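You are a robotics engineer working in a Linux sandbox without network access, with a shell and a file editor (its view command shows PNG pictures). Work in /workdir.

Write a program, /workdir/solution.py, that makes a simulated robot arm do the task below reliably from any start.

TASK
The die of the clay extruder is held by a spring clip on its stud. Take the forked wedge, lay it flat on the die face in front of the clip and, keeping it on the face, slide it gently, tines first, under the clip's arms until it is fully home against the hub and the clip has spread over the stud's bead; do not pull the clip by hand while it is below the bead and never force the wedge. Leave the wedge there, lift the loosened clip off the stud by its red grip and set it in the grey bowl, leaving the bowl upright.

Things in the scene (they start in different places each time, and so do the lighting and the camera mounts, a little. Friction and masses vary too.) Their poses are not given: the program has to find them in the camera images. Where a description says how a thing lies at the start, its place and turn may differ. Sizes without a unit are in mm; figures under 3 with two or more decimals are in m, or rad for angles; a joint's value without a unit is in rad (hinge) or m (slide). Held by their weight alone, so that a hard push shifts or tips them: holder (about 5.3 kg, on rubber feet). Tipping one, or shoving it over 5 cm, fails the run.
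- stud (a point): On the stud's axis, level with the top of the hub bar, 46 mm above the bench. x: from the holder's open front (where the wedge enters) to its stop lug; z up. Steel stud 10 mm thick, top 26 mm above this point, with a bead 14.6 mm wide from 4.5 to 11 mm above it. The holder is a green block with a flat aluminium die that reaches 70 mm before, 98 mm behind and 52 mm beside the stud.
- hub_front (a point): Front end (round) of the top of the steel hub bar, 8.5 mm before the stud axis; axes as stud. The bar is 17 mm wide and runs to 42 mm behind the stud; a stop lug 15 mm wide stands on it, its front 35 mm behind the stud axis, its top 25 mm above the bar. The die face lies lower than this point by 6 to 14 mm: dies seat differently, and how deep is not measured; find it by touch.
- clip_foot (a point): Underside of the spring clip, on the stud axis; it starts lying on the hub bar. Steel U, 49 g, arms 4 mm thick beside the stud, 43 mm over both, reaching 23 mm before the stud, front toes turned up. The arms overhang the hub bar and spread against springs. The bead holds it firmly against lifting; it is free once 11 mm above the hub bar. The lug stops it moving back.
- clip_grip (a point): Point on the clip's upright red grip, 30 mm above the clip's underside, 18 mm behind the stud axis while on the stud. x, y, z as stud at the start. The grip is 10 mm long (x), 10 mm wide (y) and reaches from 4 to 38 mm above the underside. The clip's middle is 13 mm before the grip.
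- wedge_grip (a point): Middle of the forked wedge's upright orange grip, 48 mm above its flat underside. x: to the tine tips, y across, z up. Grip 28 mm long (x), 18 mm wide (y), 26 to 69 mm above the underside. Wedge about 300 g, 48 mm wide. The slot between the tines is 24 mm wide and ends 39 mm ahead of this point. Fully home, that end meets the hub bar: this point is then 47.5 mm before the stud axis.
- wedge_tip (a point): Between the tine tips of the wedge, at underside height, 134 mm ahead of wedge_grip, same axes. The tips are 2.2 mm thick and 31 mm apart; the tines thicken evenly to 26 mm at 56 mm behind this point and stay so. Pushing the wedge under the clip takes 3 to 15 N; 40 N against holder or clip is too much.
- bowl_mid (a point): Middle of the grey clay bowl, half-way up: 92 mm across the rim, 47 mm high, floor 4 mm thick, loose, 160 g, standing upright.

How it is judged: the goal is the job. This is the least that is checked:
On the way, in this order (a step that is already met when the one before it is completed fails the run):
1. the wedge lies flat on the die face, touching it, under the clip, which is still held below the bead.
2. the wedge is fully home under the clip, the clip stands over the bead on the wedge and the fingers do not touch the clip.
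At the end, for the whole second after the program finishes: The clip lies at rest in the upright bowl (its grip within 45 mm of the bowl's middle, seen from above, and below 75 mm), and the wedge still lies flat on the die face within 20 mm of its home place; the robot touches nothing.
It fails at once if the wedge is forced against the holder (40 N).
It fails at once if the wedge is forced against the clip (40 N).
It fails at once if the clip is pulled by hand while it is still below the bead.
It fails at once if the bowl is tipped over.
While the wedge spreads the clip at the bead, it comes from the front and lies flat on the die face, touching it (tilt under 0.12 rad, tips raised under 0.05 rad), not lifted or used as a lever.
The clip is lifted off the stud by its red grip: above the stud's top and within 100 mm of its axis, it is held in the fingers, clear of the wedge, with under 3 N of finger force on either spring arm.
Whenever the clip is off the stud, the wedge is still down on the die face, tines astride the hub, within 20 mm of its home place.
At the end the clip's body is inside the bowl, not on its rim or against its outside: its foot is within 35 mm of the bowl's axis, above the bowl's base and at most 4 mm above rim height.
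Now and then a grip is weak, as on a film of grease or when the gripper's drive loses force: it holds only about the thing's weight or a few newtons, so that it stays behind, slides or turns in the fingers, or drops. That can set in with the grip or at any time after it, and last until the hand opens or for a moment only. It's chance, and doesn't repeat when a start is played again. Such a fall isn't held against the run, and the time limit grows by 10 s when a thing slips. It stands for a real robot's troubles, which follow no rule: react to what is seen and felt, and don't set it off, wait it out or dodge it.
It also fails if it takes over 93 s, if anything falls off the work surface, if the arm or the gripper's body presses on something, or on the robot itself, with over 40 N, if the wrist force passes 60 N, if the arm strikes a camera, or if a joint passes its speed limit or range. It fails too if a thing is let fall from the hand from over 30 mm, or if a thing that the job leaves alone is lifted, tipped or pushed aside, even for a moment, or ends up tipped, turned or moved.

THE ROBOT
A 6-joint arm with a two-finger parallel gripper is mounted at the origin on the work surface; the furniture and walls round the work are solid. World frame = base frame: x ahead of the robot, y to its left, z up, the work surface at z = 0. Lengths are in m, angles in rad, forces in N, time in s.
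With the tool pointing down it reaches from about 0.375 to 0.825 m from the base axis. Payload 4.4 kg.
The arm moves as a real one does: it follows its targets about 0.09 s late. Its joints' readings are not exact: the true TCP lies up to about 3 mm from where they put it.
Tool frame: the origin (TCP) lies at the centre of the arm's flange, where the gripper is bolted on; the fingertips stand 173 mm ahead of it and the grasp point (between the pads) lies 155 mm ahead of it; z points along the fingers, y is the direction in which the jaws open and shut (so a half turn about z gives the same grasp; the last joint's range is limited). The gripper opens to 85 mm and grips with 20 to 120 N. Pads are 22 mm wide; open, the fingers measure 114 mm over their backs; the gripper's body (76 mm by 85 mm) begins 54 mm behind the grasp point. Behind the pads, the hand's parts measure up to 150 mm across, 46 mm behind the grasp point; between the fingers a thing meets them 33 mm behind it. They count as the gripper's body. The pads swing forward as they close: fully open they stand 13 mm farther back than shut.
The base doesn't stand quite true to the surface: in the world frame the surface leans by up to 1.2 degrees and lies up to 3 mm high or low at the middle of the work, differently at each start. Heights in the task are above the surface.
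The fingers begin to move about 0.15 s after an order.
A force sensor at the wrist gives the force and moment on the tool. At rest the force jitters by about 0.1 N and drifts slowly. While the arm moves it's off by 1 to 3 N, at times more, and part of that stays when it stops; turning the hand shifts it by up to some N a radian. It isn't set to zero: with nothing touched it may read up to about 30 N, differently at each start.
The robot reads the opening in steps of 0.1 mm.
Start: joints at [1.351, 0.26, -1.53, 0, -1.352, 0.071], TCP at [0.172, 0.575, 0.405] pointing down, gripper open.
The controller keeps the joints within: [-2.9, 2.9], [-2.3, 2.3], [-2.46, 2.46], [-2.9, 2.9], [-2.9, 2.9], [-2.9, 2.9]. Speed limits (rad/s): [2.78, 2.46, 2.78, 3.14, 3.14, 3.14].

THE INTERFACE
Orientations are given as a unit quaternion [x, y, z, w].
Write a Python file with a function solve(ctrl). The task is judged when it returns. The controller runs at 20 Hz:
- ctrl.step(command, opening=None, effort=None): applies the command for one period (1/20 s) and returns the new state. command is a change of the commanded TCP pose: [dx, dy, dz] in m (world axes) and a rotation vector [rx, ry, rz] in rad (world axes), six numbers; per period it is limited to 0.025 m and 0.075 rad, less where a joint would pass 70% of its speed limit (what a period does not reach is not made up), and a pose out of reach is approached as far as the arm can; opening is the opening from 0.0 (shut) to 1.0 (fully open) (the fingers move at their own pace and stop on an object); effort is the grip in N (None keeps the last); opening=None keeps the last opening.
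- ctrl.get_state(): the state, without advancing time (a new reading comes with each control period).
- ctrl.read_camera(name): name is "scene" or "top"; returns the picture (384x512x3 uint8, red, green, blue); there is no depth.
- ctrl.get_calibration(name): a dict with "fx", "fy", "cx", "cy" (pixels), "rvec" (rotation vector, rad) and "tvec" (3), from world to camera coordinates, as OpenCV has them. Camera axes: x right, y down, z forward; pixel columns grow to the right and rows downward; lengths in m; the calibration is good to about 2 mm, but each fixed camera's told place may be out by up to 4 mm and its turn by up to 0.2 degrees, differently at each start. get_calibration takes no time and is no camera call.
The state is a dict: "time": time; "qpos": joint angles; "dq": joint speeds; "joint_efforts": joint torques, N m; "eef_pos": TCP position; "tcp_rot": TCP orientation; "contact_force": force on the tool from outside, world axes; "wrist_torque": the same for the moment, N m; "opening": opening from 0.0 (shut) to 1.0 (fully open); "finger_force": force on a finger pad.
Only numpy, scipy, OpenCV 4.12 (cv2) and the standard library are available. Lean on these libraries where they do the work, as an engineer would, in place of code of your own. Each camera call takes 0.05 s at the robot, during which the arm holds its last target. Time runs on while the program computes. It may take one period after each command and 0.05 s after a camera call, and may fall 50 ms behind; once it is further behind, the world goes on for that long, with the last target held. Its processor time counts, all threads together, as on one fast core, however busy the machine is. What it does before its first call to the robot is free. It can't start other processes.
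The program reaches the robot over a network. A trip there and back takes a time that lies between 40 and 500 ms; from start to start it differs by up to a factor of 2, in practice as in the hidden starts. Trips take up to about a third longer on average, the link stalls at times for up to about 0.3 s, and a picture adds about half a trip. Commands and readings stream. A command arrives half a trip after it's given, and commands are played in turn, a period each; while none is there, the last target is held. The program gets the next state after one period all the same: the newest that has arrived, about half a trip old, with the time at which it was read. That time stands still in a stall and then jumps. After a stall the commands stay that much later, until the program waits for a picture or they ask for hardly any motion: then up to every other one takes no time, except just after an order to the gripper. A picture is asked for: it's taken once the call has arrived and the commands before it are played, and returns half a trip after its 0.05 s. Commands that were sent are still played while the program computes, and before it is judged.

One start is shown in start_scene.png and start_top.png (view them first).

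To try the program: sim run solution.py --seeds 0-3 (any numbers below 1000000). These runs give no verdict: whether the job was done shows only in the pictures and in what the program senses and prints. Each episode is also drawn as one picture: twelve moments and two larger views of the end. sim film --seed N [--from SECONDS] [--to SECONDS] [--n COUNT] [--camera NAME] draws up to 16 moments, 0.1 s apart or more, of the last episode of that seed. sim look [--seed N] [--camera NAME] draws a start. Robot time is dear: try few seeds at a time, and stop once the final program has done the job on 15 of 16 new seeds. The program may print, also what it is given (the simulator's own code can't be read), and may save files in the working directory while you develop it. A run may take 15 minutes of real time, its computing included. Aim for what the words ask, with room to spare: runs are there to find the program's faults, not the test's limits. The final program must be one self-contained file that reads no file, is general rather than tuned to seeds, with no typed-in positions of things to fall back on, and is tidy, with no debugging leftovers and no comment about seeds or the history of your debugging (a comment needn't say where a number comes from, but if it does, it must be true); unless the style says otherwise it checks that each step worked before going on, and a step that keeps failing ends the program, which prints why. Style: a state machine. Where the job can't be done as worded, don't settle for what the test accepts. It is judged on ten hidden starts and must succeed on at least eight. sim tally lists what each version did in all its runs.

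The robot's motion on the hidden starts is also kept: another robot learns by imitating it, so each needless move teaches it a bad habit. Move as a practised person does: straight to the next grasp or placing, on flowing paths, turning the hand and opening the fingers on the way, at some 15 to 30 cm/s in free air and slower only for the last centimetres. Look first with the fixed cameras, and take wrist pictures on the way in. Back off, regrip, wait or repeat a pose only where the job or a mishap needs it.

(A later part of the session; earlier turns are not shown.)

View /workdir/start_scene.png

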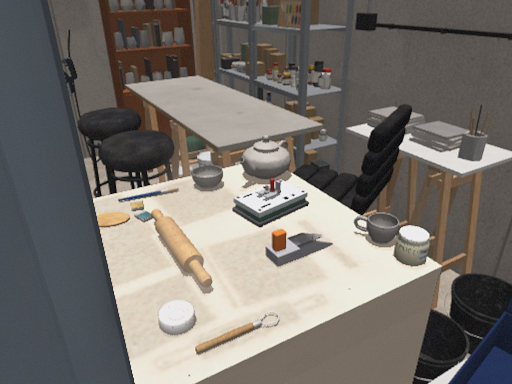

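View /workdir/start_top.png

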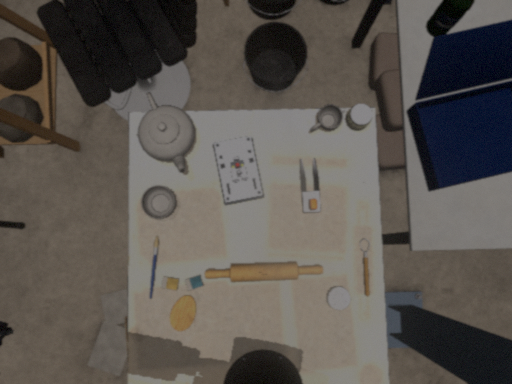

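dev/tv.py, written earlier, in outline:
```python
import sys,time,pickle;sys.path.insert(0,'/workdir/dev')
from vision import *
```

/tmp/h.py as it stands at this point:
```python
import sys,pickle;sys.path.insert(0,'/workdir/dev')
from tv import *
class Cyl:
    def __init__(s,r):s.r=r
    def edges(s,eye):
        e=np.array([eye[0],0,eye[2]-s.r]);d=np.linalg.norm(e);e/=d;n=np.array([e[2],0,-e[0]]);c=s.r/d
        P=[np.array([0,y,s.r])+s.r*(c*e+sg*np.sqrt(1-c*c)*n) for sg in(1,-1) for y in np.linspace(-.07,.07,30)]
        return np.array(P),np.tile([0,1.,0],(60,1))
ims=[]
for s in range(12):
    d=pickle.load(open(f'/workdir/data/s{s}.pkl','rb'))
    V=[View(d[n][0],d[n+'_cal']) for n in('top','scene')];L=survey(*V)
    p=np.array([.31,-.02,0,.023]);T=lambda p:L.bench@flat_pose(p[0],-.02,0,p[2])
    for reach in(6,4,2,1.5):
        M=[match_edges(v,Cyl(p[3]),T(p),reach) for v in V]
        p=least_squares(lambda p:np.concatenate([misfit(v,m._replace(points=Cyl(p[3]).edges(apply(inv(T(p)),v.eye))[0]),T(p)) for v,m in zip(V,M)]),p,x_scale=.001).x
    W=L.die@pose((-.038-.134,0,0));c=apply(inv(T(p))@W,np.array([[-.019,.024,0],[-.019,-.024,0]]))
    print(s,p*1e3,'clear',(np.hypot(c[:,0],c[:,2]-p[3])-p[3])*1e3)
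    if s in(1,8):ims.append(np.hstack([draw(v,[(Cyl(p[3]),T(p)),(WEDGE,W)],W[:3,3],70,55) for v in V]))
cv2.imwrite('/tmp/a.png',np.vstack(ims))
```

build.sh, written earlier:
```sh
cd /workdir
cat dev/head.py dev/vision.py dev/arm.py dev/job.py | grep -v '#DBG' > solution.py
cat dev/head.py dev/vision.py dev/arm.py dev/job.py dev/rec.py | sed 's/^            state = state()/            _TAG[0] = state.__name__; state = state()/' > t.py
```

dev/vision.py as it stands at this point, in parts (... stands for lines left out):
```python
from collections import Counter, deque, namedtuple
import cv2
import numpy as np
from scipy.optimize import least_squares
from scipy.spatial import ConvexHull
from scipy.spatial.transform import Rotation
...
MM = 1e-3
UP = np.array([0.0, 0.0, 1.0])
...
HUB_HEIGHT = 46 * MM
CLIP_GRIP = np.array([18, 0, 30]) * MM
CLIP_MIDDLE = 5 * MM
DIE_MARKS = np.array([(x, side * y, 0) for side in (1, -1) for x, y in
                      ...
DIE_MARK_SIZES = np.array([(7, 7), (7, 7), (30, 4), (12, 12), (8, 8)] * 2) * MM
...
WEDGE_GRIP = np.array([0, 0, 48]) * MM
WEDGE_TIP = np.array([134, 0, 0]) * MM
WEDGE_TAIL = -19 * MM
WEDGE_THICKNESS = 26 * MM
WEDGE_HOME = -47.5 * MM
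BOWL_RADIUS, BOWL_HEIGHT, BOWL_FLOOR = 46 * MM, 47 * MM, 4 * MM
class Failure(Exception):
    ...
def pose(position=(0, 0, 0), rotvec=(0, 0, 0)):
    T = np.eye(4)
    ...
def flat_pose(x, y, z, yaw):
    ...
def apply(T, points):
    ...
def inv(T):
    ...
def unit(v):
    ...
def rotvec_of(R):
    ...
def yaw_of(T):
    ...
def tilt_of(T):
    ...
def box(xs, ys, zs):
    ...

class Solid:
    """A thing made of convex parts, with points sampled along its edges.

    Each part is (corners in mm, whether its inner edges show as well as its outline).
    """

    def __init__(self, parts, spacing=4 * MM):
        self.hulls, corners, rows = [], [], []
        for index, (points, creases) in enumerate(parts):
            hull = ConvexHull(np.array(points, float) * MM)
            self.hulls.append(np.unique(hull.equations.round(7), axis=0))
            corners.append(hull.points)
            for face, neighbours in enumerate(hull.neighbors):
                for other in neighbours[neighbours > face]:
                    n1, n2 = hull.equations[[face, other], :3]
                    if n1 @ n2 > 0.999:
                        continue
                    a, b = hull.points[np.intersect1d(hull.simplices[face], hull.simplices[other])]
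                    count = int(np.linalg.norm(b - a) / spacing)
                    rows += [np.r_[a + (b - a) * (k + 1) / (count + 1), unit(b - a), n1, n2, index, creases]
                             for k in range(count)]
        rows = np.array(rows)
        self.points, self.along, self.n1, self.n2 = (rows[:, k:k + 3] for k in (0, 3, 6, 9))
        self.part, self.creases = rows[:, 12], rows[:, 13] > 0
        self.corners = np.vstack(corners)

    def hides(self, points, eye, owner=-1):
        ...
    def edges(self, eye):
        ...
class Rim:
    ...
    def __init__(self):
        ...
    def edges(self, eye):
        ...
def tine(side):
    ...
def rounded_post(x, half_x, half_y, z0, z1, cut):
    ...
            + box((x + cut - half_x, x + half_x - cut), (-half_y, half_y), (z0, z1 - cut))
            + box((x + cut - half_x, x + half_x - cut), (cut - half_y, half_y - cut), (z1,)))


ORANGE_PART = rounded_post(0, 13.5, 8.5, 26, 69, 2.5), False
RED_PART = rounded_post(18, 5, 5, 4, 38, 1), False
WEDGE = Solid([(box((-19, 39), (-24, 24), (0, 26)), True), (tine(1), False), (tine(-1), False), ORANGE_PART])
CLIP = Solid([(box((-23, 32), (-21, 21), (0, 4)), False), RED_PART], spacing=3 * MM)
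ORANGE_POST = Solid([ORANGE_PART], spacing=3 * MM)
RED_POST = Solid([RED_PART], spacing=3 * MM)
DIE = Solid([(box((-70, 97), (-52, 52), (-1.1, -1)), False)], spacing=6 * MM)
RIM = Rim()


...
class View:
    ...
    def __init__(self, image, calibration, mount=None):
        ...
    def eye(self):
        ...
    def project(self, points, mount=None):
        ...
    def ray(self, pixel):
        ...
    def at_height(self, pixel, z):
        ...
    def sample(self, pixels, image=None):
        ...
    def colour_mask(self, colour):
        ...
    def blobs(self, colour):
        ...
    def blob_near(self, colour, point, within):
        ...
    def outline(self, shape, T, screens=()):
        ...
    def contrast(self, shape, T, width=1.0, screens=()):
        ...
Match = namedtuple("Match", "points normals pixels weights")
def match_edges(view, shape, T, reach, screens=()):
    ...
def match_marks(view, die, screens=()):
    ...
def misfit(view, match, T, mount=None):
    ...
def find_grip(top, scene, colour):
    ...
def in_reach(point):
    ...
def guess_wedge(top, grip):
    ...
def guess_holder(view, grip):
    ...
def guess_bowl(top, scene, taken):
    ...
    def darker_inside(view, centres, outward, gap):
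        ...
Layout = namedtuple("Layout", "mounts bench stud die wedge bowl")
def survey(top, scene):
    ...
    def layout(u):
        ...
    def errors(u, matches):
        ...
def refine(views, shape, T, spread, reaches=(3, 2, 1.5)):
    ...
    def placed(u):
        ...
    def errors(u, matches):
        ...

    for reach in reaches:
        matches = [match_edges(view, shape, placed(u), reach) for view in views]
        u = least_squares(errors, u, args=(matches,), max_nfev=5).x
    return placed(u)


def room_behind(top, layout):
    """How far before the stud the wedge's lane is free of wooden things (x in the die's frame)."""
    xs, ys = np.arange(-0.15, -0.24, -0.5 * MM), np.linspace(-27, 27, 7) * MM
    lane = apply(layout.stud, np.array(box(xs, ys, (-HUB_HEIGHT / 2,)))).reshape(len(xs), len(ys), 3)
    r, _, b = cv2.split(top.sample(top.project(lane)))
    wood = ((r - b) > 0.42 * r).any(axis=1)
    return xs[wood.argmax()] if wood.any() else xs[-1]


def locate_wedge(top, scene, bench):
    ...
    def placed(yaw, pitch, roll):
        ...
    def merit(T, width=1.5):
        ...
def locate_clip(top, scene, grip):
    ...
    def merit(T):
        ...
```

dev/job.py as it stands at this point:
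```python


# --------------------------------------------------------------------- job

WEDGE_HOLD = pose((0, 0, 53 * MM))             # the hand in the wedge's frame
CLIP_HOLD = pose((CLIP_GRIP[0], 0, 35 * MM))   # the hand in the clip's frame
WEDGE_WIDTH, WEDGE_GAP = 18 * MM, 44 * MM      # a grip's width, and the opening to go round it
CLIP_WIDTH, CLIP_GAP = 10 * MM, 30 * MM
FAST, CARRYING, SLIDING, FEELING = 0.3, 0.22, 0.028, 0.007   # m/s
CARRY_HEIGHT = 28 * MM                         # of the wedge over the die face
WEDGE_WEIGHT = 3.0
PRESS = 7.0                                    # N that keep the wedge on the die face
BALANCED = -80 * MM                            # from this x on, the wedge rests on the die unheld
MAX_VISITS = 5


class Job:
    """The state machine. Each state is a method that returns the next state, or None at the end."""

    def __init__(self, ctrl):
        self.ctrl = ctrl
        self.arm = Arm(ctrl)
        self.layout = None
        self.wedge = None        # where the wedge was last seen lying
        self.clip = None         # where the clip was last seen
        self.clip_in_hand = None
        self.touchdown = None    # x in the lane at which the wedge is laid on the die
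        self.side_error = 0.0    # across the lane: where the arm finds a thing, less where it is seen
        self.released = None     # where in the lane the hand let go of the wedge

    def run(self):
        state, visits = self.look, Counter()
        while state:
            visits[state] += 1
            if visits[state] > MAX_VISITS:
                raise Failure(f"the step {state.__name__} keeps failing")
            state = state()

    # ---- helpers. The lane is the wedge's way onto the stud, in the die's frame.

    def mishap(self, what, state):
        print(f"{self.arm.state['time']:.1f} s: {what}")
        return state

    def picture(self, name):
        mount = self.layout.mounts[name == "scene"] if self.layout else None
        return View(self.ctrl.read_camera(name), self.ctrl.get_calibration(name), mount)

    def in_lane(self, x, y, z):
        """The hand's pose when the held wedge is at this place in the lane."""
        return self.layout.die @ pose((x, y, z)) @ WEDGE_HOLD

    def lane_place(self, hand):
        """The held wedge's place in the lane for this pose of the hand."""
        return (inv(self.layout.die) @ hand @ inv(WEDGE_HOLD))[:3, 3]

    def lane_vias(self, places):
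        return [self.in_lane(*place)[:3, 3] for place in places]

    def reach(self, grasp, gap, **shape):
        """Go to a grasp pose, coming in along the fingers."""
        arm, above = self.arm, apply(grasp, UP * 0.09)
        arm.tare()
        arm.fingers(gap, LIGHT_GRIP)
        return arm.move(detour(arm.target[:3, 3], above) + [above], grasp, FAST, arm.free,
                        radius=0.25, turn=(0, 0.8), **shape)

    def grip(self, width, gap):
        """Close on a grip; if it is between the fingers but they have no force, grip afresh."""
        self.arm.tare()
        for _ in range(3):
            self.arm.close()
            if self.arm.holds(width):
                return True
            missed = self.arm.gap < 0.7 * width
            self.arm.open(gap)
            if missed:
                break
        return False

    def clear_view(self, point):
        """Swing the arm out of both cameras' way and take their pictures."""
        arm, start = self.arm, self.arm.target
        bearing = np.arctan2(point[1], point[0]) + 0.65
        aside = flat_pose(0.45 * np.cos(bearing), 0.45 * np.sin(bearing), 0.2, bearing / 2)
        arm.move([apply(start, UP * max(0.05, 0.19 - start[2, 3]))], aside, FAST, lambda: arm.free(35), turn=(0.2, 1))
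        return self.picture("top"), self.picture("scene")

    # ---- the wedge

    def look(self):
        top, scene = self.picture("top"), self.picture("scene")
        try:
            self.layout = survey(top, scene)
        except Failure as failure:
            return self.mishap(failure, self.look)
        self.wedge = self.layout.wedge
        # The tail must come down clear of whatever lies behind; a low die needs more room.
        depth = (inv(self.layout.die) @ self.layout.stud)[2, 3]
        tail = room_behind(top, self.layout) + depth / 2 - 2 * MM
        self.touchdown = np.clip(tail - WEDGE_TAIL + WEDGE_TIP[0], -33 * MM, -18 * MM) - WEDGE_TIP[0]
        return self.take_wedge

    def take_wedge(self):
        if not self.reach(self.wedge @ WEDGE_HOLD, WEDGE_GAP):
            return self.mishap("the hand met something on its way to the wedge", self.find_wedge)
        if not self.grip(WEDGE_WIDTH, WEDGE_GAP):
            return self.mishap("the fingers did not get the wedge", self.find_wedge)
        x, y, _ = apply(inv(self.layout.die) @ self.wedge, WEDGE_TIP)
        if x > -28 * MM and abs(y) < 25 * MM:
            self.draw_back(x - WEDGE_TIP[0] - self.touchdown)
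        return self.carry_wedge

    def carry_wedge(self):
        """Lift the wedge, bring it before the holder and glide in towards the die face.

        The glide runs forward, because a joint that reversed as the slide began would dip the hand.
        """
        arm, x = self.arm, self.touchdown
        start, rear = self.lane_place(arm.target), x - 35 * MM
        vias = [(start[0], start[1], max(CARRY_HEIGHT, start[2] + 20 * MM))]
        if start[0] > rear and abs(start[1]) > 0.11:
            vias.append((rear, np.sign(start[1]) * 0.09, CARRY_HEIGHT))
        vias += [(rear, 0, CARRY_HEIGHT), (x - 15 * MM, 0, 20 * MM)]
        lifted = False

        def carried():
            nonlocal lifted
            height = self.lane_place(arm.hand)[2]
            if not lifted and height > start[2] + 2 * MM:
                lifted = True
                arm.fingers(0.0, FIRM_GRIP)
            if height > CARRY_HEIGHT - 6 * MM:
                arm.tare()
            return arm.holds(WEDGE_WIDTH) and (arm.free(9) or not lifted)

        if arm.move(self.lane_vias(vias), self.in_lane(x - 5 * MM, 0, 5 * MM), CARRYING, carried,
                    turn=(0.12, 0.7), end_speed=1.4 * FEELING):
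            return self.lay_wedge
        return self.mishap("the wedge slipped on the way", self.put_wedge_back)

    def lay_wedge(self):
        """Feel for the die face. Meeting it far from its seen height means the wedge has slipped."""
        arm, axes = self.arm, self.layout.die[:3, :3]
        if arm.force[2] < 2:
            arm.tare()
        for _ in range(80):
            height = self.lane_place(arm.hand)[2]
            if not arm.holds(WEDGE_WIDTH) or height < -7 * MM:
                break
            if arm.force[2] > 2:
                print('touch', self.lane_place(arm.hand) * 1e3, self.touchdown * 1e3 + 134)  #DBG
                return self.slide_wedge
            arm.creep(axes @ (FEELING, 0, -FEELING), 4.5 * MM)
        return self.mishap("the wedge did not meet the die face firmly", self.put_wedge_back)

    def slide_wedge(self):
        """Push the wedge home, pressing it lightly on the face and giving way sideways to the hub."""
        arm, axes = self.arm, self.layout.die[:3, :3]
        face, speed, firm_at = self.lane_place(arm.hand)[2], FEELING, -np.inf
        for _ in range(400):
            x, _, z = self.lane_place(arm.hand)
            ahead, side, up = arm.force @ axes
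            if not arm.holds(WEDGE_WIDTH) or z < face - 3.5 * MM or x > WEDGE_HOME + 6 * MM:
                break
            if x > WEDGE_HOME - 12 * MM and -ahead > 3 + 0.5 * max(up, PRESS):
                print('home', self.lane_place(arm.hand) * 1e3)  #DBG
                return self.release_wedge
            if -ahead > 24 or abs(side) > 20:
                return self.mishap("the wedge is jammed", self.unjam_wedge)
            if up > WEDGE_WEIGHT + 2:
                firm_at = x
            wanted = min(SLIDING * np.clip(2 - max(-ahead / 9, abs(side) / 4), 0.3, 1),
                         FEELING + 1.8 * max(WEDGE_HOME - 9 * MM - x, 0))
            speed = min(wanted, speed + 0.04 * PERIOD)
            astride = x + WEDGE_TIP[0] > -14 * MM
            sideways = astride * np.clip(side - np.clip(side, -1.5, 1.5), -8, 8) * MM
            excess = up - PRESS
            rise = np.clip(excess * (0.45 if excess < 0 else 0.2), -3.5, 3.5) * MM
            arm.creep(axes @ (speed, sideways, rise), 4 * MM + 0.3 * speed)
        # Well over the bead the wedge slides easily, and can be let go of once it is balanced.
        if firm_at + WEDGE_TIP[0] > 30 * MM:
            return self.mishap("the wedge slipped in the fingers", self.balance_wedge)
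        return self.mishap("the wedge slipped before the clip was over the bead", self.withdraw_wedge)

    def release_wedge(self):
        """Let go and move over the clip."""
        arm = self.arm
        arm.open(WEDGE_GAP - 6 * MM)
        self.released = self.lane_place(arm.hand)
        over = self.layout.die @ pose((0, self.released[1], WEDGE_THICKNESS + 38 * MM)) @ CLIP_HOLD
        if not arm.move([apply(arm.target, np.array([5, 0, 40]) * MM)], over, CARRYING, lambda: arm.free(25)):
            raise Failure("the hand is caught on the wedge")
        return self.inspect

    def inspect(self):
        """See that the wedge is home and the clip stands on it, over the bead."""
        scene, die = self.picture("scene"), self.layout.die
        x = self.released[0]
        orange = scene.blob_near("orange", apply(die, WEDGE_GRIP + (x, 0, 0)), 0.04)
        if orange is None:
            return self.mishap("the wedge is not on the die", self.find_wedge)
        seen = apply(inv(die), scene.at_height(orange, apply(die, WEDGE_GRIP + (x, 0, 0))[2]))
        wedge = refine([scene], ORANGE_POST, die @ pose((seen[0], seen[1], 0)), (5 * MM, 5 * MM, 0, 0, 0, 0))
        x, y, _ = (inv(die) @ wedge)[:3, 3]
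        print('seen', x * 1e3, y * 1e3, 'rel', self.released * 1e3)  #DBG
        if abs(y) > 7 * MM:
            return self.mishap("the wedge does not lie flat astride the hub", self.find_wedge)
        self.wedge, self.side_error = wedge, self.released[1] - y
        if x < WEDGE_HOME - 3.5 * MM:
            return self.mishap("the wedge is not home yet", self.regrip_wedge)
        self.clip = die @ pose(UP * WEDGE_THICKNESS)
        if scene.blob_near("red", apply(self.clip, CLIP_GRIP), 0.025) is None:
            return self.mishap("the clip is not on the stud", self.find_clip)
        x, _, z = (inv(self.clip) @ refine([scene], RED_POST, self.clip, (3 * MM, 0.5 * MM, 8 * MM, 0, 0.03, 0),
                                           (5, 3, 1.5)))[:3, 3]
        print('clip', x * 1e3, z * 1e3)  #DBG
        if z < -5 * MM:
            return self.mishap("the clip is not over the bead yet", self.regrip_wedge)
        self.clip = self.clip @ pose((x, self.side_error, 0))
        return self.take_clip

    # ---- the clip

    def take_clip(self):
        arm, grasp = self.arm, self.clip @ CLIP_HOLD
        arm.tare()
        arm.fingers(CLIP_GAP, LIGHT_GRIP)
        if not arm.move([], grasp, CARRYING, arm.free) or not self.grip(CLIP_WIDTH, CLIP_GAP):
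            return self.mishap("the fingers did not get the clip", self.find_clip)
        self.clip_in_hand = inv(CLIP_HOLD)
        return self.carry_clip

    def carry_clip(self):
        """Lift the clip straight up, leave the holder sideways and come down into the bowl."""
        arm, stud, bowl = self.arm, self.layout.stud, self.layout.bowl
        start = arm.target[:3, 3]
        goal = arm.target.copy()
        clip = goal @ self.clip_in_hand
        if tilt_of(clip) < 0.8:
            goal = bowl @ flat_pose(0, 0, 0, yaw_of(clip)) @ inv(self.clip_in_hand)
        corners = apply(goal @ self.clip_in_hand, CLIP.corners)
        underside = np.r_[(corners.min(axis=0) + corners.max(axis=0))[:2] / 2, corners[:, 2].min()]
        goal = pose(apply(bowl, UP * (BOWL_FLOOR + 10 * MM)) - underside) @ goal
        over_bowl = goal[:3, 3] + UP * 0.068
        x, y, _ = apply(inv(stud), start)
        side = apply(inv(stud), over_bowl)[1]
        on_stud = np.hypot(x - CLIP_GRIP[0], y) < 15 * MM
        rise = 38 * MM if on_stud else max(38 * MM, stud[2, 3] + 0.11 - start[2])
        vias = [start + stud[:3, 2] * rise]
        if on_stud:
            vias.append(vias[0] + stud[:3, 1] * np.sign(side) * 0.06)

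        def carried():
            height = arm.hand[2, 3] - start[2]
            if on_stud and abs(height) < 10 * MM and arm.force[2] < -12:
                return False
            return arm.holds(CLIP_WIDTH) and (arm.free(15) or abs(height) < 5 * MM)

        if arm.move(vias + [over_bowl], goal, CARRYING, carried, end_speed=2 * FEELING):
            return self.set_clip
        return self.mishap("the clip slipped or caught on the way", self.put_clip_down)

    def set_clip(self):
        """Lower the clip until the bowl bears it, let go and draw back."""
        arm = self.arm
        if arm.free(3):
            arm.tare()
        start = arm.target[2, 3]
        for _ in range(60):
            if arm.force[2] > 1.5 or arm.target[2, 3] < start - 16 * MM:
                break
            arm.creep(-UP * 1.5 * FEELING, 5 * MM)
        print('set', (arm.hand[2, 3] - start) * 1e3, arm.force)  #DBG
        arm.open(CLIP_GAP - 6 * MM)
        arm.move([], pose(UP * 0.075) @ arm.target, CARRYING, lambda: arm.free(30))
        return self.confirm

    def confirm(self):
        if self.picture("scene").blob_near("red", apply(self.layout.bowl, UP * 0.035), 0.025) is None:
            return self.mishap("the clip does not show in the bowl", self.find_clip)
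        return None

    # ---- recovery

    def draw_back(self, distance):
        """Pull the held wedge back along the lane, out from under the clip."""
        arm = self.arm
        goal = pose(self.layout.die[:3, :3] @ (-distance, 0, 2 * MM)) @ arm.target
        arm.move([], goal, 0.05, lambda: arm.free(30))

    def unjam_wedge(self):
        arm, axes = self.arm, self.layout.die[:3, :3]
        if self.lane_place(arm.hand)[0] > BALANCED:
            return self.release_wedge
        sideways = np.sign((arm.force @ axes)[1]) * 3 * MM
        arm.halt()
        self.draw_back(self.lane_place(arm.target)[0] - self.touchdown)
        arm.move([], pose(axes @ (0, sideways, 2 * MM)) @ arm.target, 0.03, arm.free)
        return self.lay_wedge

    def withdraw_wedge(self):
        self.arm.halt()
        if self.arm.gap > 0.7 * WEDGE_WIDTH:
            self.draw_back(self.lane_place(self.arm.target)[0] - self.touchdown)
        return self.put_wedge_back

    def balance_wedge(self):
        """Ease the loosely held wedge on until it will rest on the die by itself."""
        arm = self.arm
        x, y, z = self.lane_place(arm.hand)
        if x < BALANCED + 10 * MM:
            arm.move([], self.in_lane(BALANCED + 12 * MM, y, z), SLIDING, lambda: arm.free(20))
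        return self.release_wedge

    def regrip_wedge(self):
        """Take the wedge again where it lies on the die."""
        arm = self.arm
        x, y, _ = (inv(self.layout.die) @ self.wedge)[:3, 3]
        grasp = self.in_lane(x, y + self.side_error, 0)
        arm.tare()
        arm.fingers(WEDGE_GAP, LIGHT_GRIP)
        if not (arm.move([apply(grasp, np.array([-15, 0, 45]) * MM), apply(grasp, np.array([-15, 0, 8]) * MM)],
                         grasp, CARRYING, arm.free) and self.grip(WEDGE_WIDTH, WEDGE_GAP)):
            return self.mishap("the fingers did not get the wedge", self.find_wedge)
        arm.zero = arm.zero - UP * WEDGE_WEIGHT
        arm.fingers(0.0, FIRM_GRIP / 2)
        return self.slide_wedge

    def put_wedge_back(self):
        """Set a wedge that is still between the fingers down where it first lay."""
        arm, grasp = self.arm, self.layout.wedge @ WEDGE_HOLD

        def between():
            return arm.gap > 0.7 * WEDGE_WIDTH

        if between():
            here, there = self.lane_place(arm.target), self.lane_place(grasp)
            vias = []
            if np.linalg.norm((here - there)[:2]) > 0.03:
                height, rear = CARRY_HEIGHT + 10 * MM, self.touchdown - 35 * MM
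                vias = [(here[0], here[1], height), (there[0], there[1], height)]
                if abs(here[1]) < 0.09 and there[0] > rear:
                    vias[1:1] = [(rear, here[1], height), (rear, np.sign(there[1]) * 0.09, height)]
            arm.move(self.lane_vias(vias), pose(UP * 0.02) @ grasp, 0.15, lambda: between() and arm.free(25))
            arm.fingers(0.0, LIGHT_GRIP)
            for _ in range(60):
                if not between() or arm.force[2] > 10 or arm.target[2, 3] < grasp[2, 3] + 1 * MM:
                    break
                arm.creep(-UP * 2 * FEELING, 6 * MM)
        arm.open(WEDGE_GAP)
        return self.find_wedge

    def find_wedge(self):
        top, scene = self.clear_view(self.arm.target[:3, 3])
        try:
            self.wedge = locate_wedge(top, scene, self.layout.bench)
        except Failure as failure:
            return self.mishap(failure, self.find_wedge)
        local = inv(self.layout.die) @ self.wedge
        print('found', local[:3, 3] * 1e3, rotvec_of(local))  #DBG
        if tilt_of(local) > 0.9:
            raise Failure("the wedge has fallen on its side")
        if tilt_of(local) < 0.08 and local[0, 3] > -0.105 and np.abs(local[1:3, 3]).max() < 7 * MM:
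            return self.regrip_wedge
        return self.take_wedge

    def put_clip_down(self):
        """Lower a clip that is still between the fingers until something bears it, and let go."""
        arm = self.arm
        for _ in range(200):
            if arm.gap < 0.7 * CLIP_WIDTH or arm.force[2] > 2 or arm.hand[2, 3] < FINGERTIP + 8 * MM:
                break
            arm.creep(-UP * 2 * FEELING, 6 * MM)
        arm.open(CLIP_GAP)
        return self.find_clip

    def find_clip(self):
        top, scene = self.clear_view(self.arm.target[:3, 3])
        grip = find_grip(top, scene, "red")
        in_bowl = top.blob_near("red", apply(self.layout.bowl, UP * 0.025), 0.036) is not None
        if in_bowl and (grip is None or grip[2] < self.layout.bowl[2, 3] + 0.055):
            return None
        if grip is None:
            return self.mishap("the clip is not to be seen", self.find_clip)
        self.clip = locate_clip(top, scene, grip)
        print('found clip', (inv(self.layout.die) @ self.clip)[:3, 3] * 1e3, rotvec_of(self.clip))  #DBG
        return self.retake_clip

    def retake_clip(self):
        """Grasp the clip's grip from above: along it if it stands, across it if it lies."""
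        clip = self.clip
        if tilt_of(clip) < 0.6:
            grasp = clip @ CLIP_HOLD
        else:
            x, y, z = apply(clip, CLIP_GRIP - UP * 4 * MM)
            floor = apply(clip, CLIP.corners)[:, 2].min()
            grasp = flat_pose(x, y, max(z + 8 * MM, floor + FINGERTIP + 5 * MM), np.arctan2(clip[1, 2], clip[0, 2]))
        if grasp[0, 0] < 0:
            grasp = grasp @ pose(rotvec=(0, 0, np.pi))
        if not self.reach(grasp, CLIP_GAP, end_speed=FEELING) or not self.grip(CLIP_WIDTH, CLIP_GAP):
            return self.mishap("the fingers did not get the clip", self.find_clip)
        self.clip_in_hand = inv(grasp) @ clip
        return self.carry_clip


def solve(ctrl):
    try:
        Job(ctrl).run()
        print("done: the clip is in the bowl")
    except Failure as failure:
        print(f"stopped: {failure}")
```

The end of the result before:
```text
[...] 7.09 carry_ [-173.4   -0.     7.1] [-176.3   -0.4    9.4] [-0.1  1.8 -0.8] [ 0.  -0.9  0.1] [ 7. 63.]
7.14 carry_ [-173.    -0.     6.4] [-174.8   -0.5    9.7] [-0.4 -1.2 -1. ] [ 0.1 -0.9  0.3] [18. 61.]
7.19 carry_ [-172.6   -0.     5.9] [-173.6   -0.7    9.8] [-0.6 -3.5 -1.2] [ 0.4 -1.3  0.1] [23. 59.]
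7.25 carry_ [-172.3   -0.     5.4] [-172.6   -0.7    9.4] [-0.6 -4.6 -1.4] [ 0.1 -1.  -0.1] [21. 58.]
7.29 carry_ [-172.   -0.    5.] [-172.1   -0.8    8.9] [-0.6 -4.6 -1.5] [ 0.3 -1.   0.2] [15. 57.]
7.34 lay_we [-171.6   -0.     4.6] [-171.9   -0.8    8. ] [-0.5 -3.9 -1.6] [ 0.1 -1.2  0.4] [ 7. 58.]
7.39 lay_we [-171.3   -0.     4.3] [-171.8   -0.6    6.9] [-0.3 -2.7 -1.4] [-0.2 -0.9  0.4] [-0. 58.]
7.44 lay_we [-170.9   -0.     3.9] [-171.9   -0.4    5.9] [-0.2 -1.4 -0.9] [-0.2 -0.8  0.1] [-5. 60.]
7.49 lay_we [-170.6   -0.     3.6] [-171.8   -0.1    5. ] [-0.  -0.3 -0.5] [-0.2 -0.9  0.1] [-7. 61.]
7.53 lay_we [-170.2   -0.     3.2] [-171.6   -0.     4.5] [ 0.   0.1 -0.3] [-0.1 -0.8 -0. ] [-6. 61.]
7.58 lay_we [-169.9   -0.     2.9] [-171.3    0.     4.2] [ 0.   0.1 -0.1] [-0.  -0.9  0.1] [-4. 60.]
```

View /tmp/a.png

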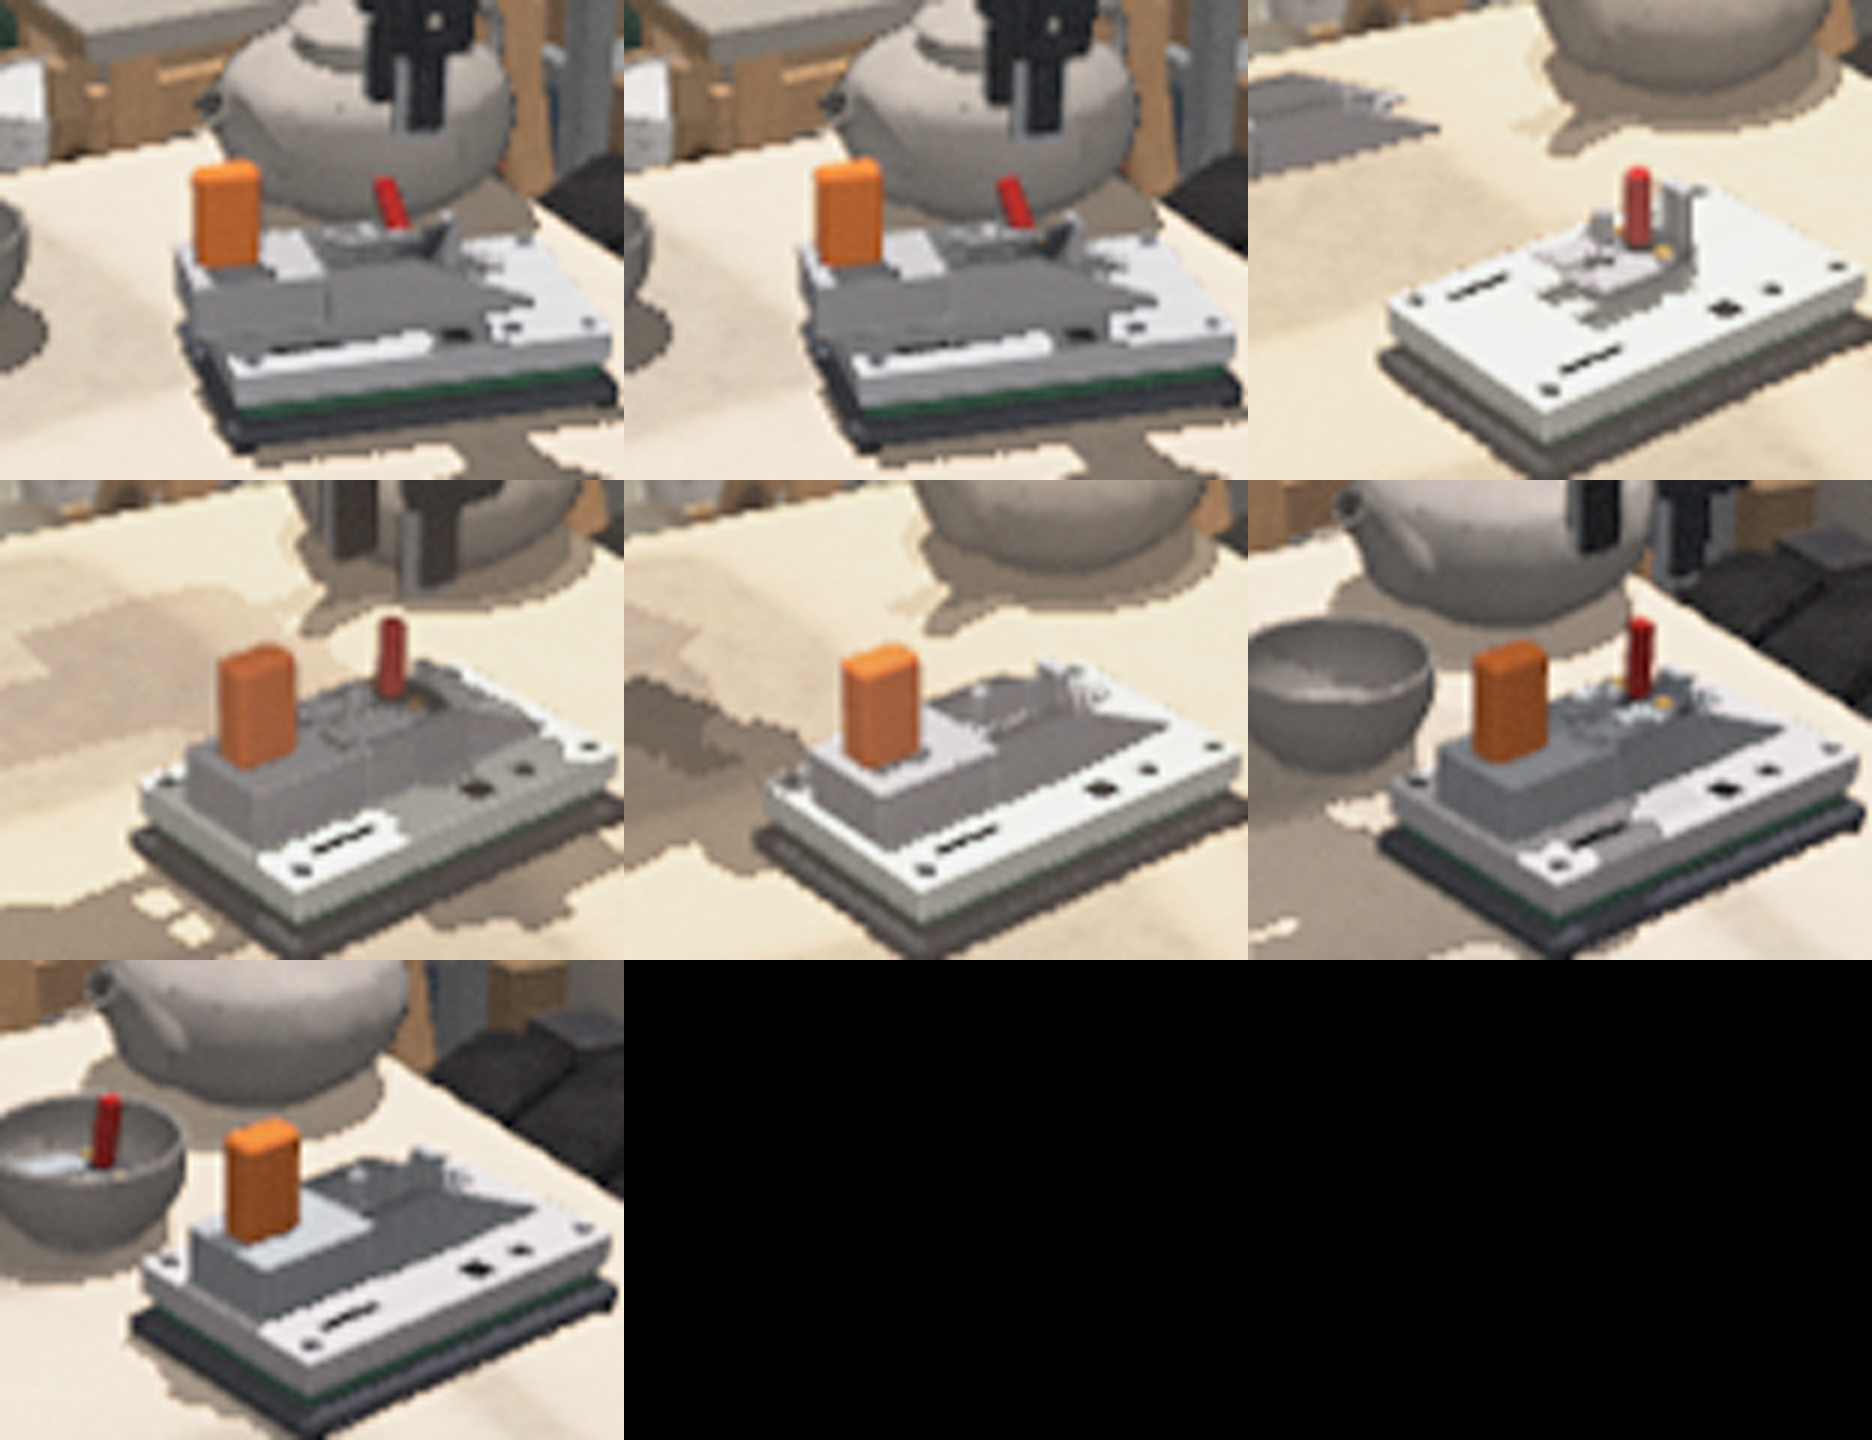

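```bash
cd /workdir; cat > /tmp/h.py <<'E'
import sys,pickle;sys.path.insert(0,'/workdir/dev')
from tv import *
rows=[]
for k in ('42875','35949'):
    d=pickle.load(open(f'runs/{k}.pkl','rb'));P=d['pics']
    top,sc=[View(p[3],d['cal'][p[0]]) for p in P[:2]];L=survey(top,sc)
    rows.append(np.hstack([draw(View(p[3],d['cal']['top'],top.mount),[],apply(L.die,np.array([-.05,0,.03])),62,50,7) for p in P[2:] if p[0]=='top']))
cv2.imwrite('/tmp/a.png',np.vstack(rows))
E
python3 /tmp/h.py
```

View /tmp/a.png

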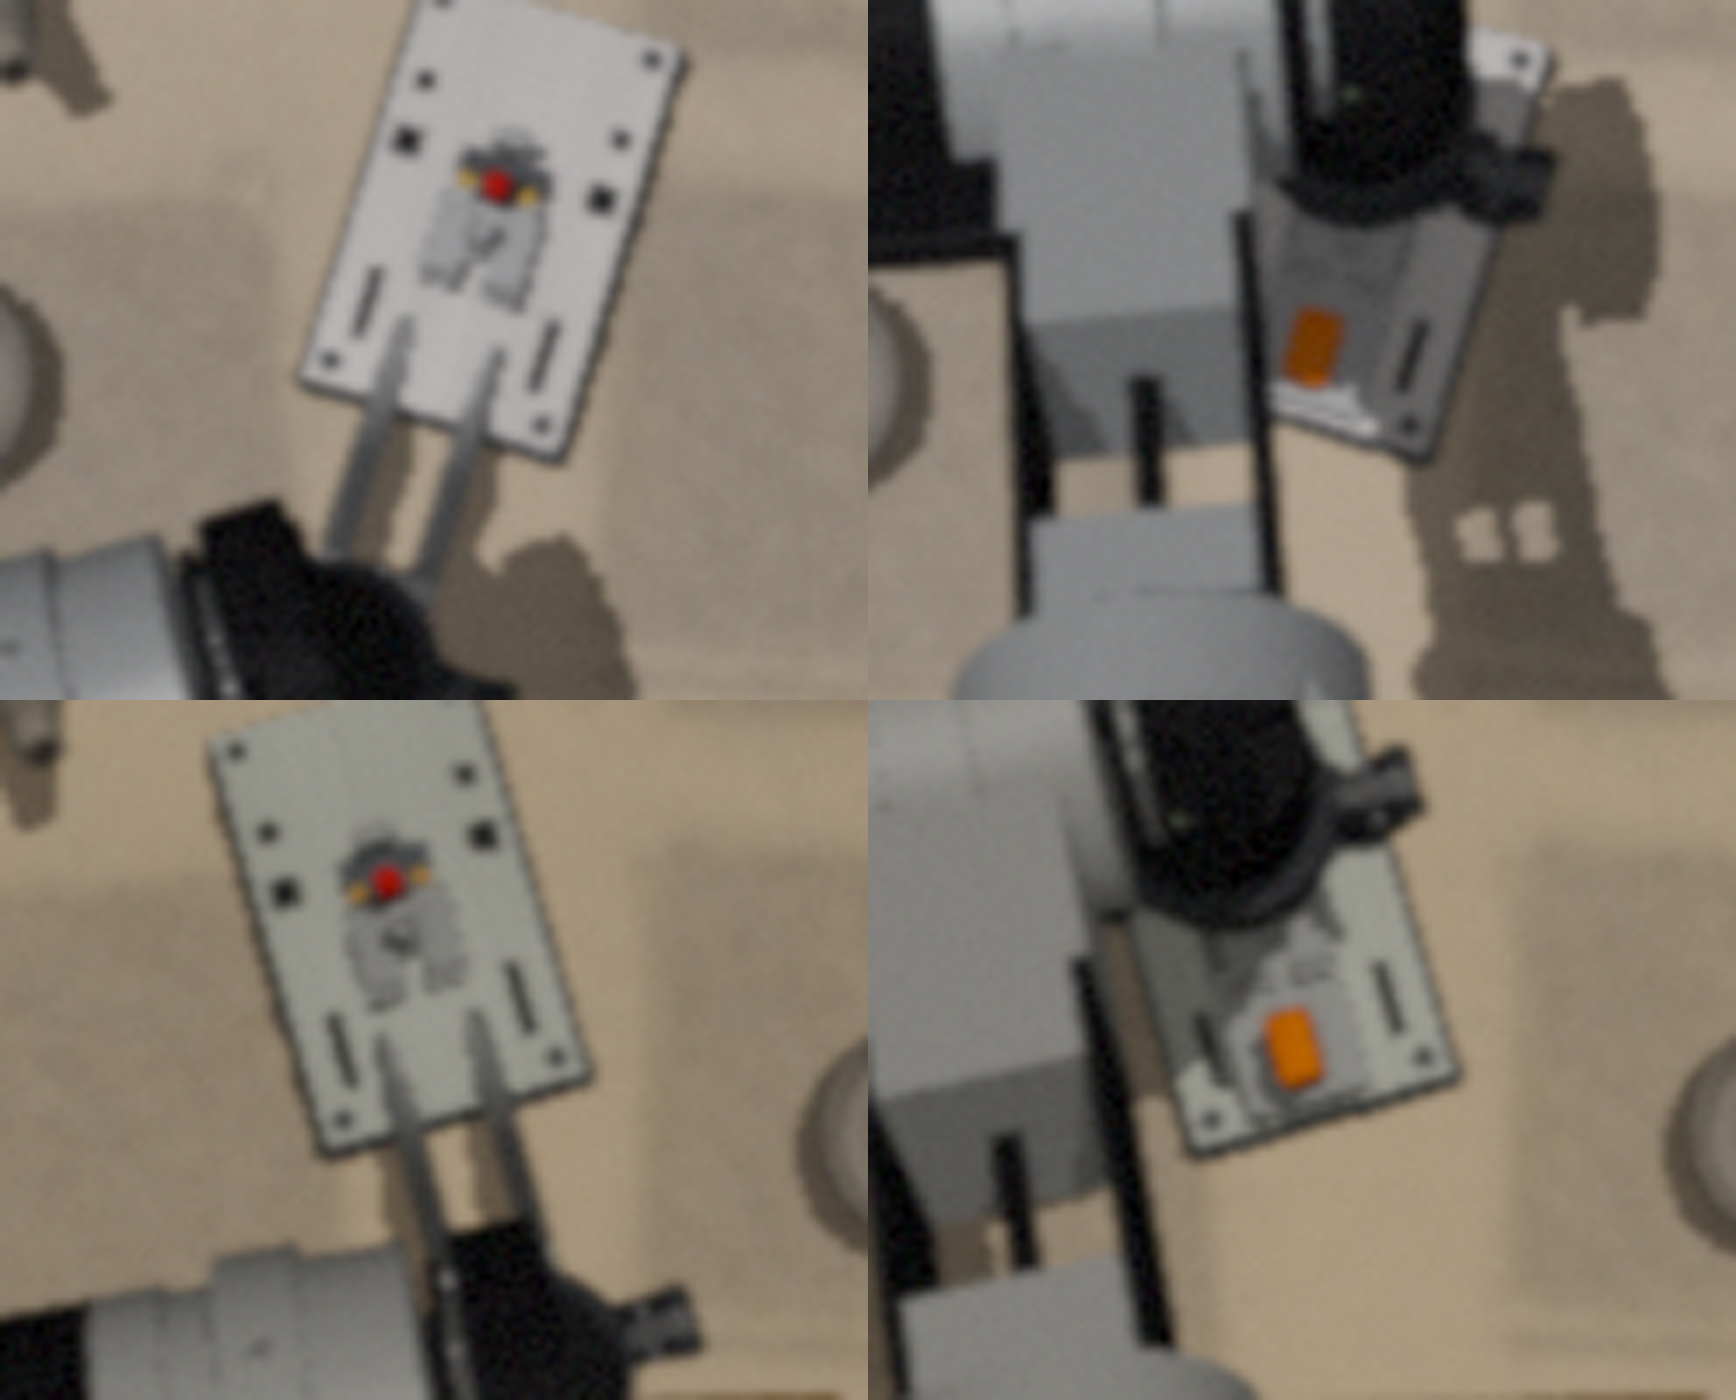

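```bash
cd /workdir; cat > dev/ed.py <<'E'
def sub(f,*pairs):
    s=open(f).read()
    for a,b in zip(pairs[::2],pairs[1::2]):
        if isinstance(a,tuple):
            i=s.index(a[0]);j=s.index(a[1],i);s=s[:i]+b+s[j:]
        else:
            assert s.count(a)==1,(s.count(a),a);s=s.replace(a,b)
    open(f,'w').write(s)
E
cat > /tmp/e.py <<'E'
import sys;sys.path.insert(0,'dev')
from ed import sub
sub('dev/vision.py',
"def __init__(self, parts, spacing=4 * MM):","def __init__(self, parts, spacing=4 * MM, from_x=-np.inf):",
"        rows = np.array(rows)\n","        rows = np.array([row for row in rows if row[0] > from_x])\n",
"CLIP = Solid(","TINE_ENDS = Solid([(tine(1), False), (tine(-1), False)], spacing=2.5 * MM, from_x=100 * MM)\nCLIP = Solid(",
"def room_behind(",'''def locate_tines(top, scene, expected):
    """The pose of the held wedge, from the ends of its tines on the die face."""
    views = top, scene
    guesses = [expected @ pose((0, y, 0)) for y in np.arange(-10, 10.1, 1) * MM]
    best = max(guesses, key=lambda T: sum(view.contrast(TINE_ENDS, T) for view in views))
    return refine(views, TINE_ENDS, best, (2 * MM, 3 * MM, 0, 0, 0, 0), (1.5, 1.25))


def room_behind(''')
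sub('dev/job.py',
"CLIP_HOLD = pose(",'''# In the lane the hand dips the tips a little, to make up for how the fingers give under the press.
LANE_HOLD = pose(WEDGE_TIP, (0, 0.016, 0)) @ pose(-WEDGE_TIP) @ WEDGE_HOLD
CLIP_HOLD = pose(''',
"0.3, 0.22, 0.028, 0.007","0.3, 0.22, 0.026, 0.006",
"CARRY_HEIGHT = 28","CARRY_HEIGHT = 30","PRESS = 7.0","PRESS = 6.0",
"pose((x, y, z)) @ WEDGE_HOLD","pose((x, y, z)) @ LANE_HOLD","hand @ inv(WEDGE_HOLD)","hand @ inv(LANE_HOLD)",
"depth / 2 - 2 * MM","depth / 2 - 1 * MM","-33 * MM, -18 * MM","-33 * MM, -17 * MM",
"(x - 15 * MM, 0, 20 * MM)]","(x - 11 * MM, 0, CARRY_HEIGHT - 3 * MM)]",
"self.in_lane(x - 5 * MM, 0, 5 * MM)","self.in_lane(x - 3 * MM, 0, 5 * MM)",
"        self.released = None ","        self.home = WEDGE_HOME   # x in the lane at which the arm should find the wedge home\n        self.released = None ",
"                return self.slide_wedge\n            arm.creep(axes @ (FEELING, 0, -FEELING), 4.5 * MM)",
"                return self.sight_wedge\n            arm.creep(axes @ (0.6 * FEELING, 0, -FEELING), 4.5 * MM)",
("    def slide_wedge","        # Well over"),'''    def sight_wedge(self):
        """See where the tines lie: more than 3 mm to one side, a tine would miss its arm of the clip."""
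        die = self.layout.die
        top, scene = self.picture("top"), self.picture("scene")
        self.arm.step()
        felt = self.lane_place(self.arm.hand)
        seen = (inv(die) @ locate_tines(top, scene, die @ pose((felt[0], felt[1] - self.side_error, 0))))[:3, 3]
        print('sight', felt * 1e3, seen * 1e3)  #DBG
        self.side_error = felt[1] - seen[1]
        return self.slide_wedge

    def slide_wedge(self):
        """Push the wedge home, pressing it lightly on the face and giving way sideways to the hub."""
        arm, axes = self.arm, self.layout.die[:3, :3]
        face, speed, firm_at = self.lane_place(arm.hand)[2], 0.0, -np.inf
        pushes = deque([0.0], maxlen=11)
        for _ in range(400):
            x, y, z = self.lane_place(arm.hand)
            push, side, up = arm.force @ axes * (-1, 1, 1)
            if not arm.holds(WEDGE_WIDTH) or z < face - 3.5 * MM or x > WEDGE_HOME + 6 * MM:
                break
            if x > WEDGE_HOME - 6 * MM and push > max(np.median(pushes), 0.35 * PRESS) + 3.5:
                print('home', self.lane_place(arm.hand) * 1e3)  #DBG
                arm.halt()
                return self.release_wedge
            if push > 22 or abs(side) > 15:
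                return self.mishap("the wedge is jammed", self.unjam_wedge)
            pushes.append(push)
            if up > WEDGE_WEIGHT + 1.5:
                firm_at = x
            ahead, across, _ = self.lane_place(arm.target)
            if x + WEDGE_TIP[0] > -10 * MM:
                self.side_error += np.clip(side - np.clip(side, -2, 2), -6, 6) * MM * PERIOD
            off = self.side_error - across
            wanted = min(SLIDING * np.clip(min(3.5 - push / 6, 1.3 - abs(off) / (3 * MM)), 0.3, 1),
                         0.8 * FEELING + 2.0 * max(WEDGE_HOME - 4 * MM - ahead, 0))
            speed = min(wanted, speed + 0.035 * PERIOD)
            # The push itself bears the tips down; rising for that would lift them off once the clip yields.
            excess = up - np.clip(up, PRESS, PRESS + 0.5 * max(push - 2, 0))
            rise = np.clip(0.4 * excess, -3, 3) * MM
            arm.creep(axes @ (speed, np.clip(8 * off, -0.008, 0.008), rise), 4 * MM + 0.3 * speed)
''',
"        scene, die = self.picture(\"scene\"), self.layout.die\n","        scene, die = self.picture(\"scene\"), self.layout.die\n        self.picture('top')  #DBG\n",
"arm.move([], grasp, CARRYING, arm.free) or","arm.move([], grasp, CARRYING, arm.free, end_speed=0.025) or",
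"        self.clip_in_hand = inv(CLIP_HOLD)\n","        self.clip_in_hand = inv(CLIP_HOLD)\n        # The wedge has left the clip against the lug: ease it off before lifting.\n        arm.step(pose(self.clip[:3, 0] * (self.lane_place(arm.hand) - self.lane_place(arm.target) - 1 * MM)[0]) @ arm.target)\n",
"BOWL_FLOOR + 10 * MM","BOWL_FLOOR + 24 * MM","UP * 0.068","UP * 0.056","start - 16 * MM","start - 26 * MM","for _ in range(60):\n            if arm.force[2] > 1.5","for _ in range(80):\n            if arm.force[2] > 1.5",
"arm.move([], goal, 0.05, lambda: arm.free(30))","return arm.move([], goal, 0.05, lambda: arm.force @ self.layout.die[:3, 0] < 25)",
("    def unjam_wedge","    def withdraw_wedge"),'''    def unjam_wedge(self):
        """Draw the wedge out and lay it afresh."""
        self.arm.halt()
        if not self.draw_back(self.lane_place(self.arm.target)[0] - self.touchdown):
            raise Failure("the wedge is stuck under the clip")
        return self.carry_wedge

''',
"        self.home = WEDGE_HOME   # x in the lane at which the arm should find the wedge home\n","",
"grasp = self.in_lane(x, y + self.side_error, 0)","grasp = self.layout.die @ pose((x, y + self.side_error, 0)) @ WEDGE_HOLD",
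)
E
python3 /tmp/e.py; sh dev/build.sh; sim run t.py --seeds 2,4,8,11
```

```text
seed 2: ran (25.14 s, 0.38 s of it while the program computed)
  peaks (forces smoothed over 0.04 s; joint_speed as a share of its limit): {'wrist_N': 12.85, 'joint_speed': 0.33}
  printed:
    touch [-164.7    0.3   -2.6] -33.0
    sight [-163.3    0.6   -4. ] [-164.9    0.8    0. ]
    home [-46.8  -0.7  -2.9]
    seen -47.36518684966195 4.299012936971158 rel [-46.8  -0.9  -3. ]
    clip 0.727381428549001 -1.9778796357689394
    set -2.1076644495582055 [-0.3 -0.3  1.7]
    done: the clip is in the bowl
    saved 29759
seed 4: stopped at 23.37 s: the force at the wrist passed 60 N (23.37 s, 0.58 s of it while the program computed)
  peaks (forces smoothed over 0.04 s; joint_speed as a share of its limit): {'wrist_N': 67.3, 'joint_speed': 0.28}
  printed:
    touch [-165.9    0.2   -0.5] -33.0
    sight [-164.6    0.4   -2. ] [-164.9    0.7    0. ]
    home [-48.2  -0.2  -1.3]
    seen -47.424264963661145 0.9417843402277637 rel [-48.1  -0.3  -1.4]
    clip 0.8237491124553076 -1.535135046906777
    17.9 s: the clip slipped or caught on the way
    found clip [-28.9 -80.  -35.2] [ 0.  -0.  -0.1]
seed 8: ran (22.66 s, 0.42 s of it while the program computed)
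  peaks (forces smoothed over 0.04 s; joint_speed as a share of its limit): {'wrist_N': 18.54, 'joint_speed': 0.24}
  printed:
    touch [-153.2    0.1   -0.6] -20.35965626147504
    sight [-152.     0.1   -2.1] [-153.1    0.6    0. ]
    home [-47.9  -0.6  -2.3]
    seen -46.90045591577524 0.4592410745445641 rel [-47.8  -0.5  -2.3]
    clip -0.552205734636324 -1.3474708088169474
    set 2.9205336513387774 [ 0.1 -0.5  1.6]
    done: the clip is in the bowl
    saved 11900
seed 11: ran (24.9 s, 0.39 s of it while the program computed)
  peaks (forces smoothed over 0.04 s; joint_speed as a share of its limit): {'wrist_N': 23.23, 'joint_speed': 0.46}
  printed:
    touch [-165.     0.2   -2.2] -33.0
    sight [-163.5    0.4   -3.8] [-164.2   -3.2    0. ]
    home [-46.8   1.9  -2.1]
    seen -47.76029580626473 3.350374536853357 rel [-46.7   1.8  -2.2]
    clip 0.3538877130130347 -2.492320870670514
    set -0.5512666614930426 [-0.4  0.8  1.8]
    done: the clip is in the bowl
    saved 13299
seed 2 drawn, picture: /workdir/pics/film_21_2.png
seed 4 drawn, picture: /workdir/pics/film_21_4.png
seed 8 drawn, picture: /workdir/pics/film_21_8.png
seed 11 drawn, picture: /workdir/pics/film_21_11.png
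4 run
```

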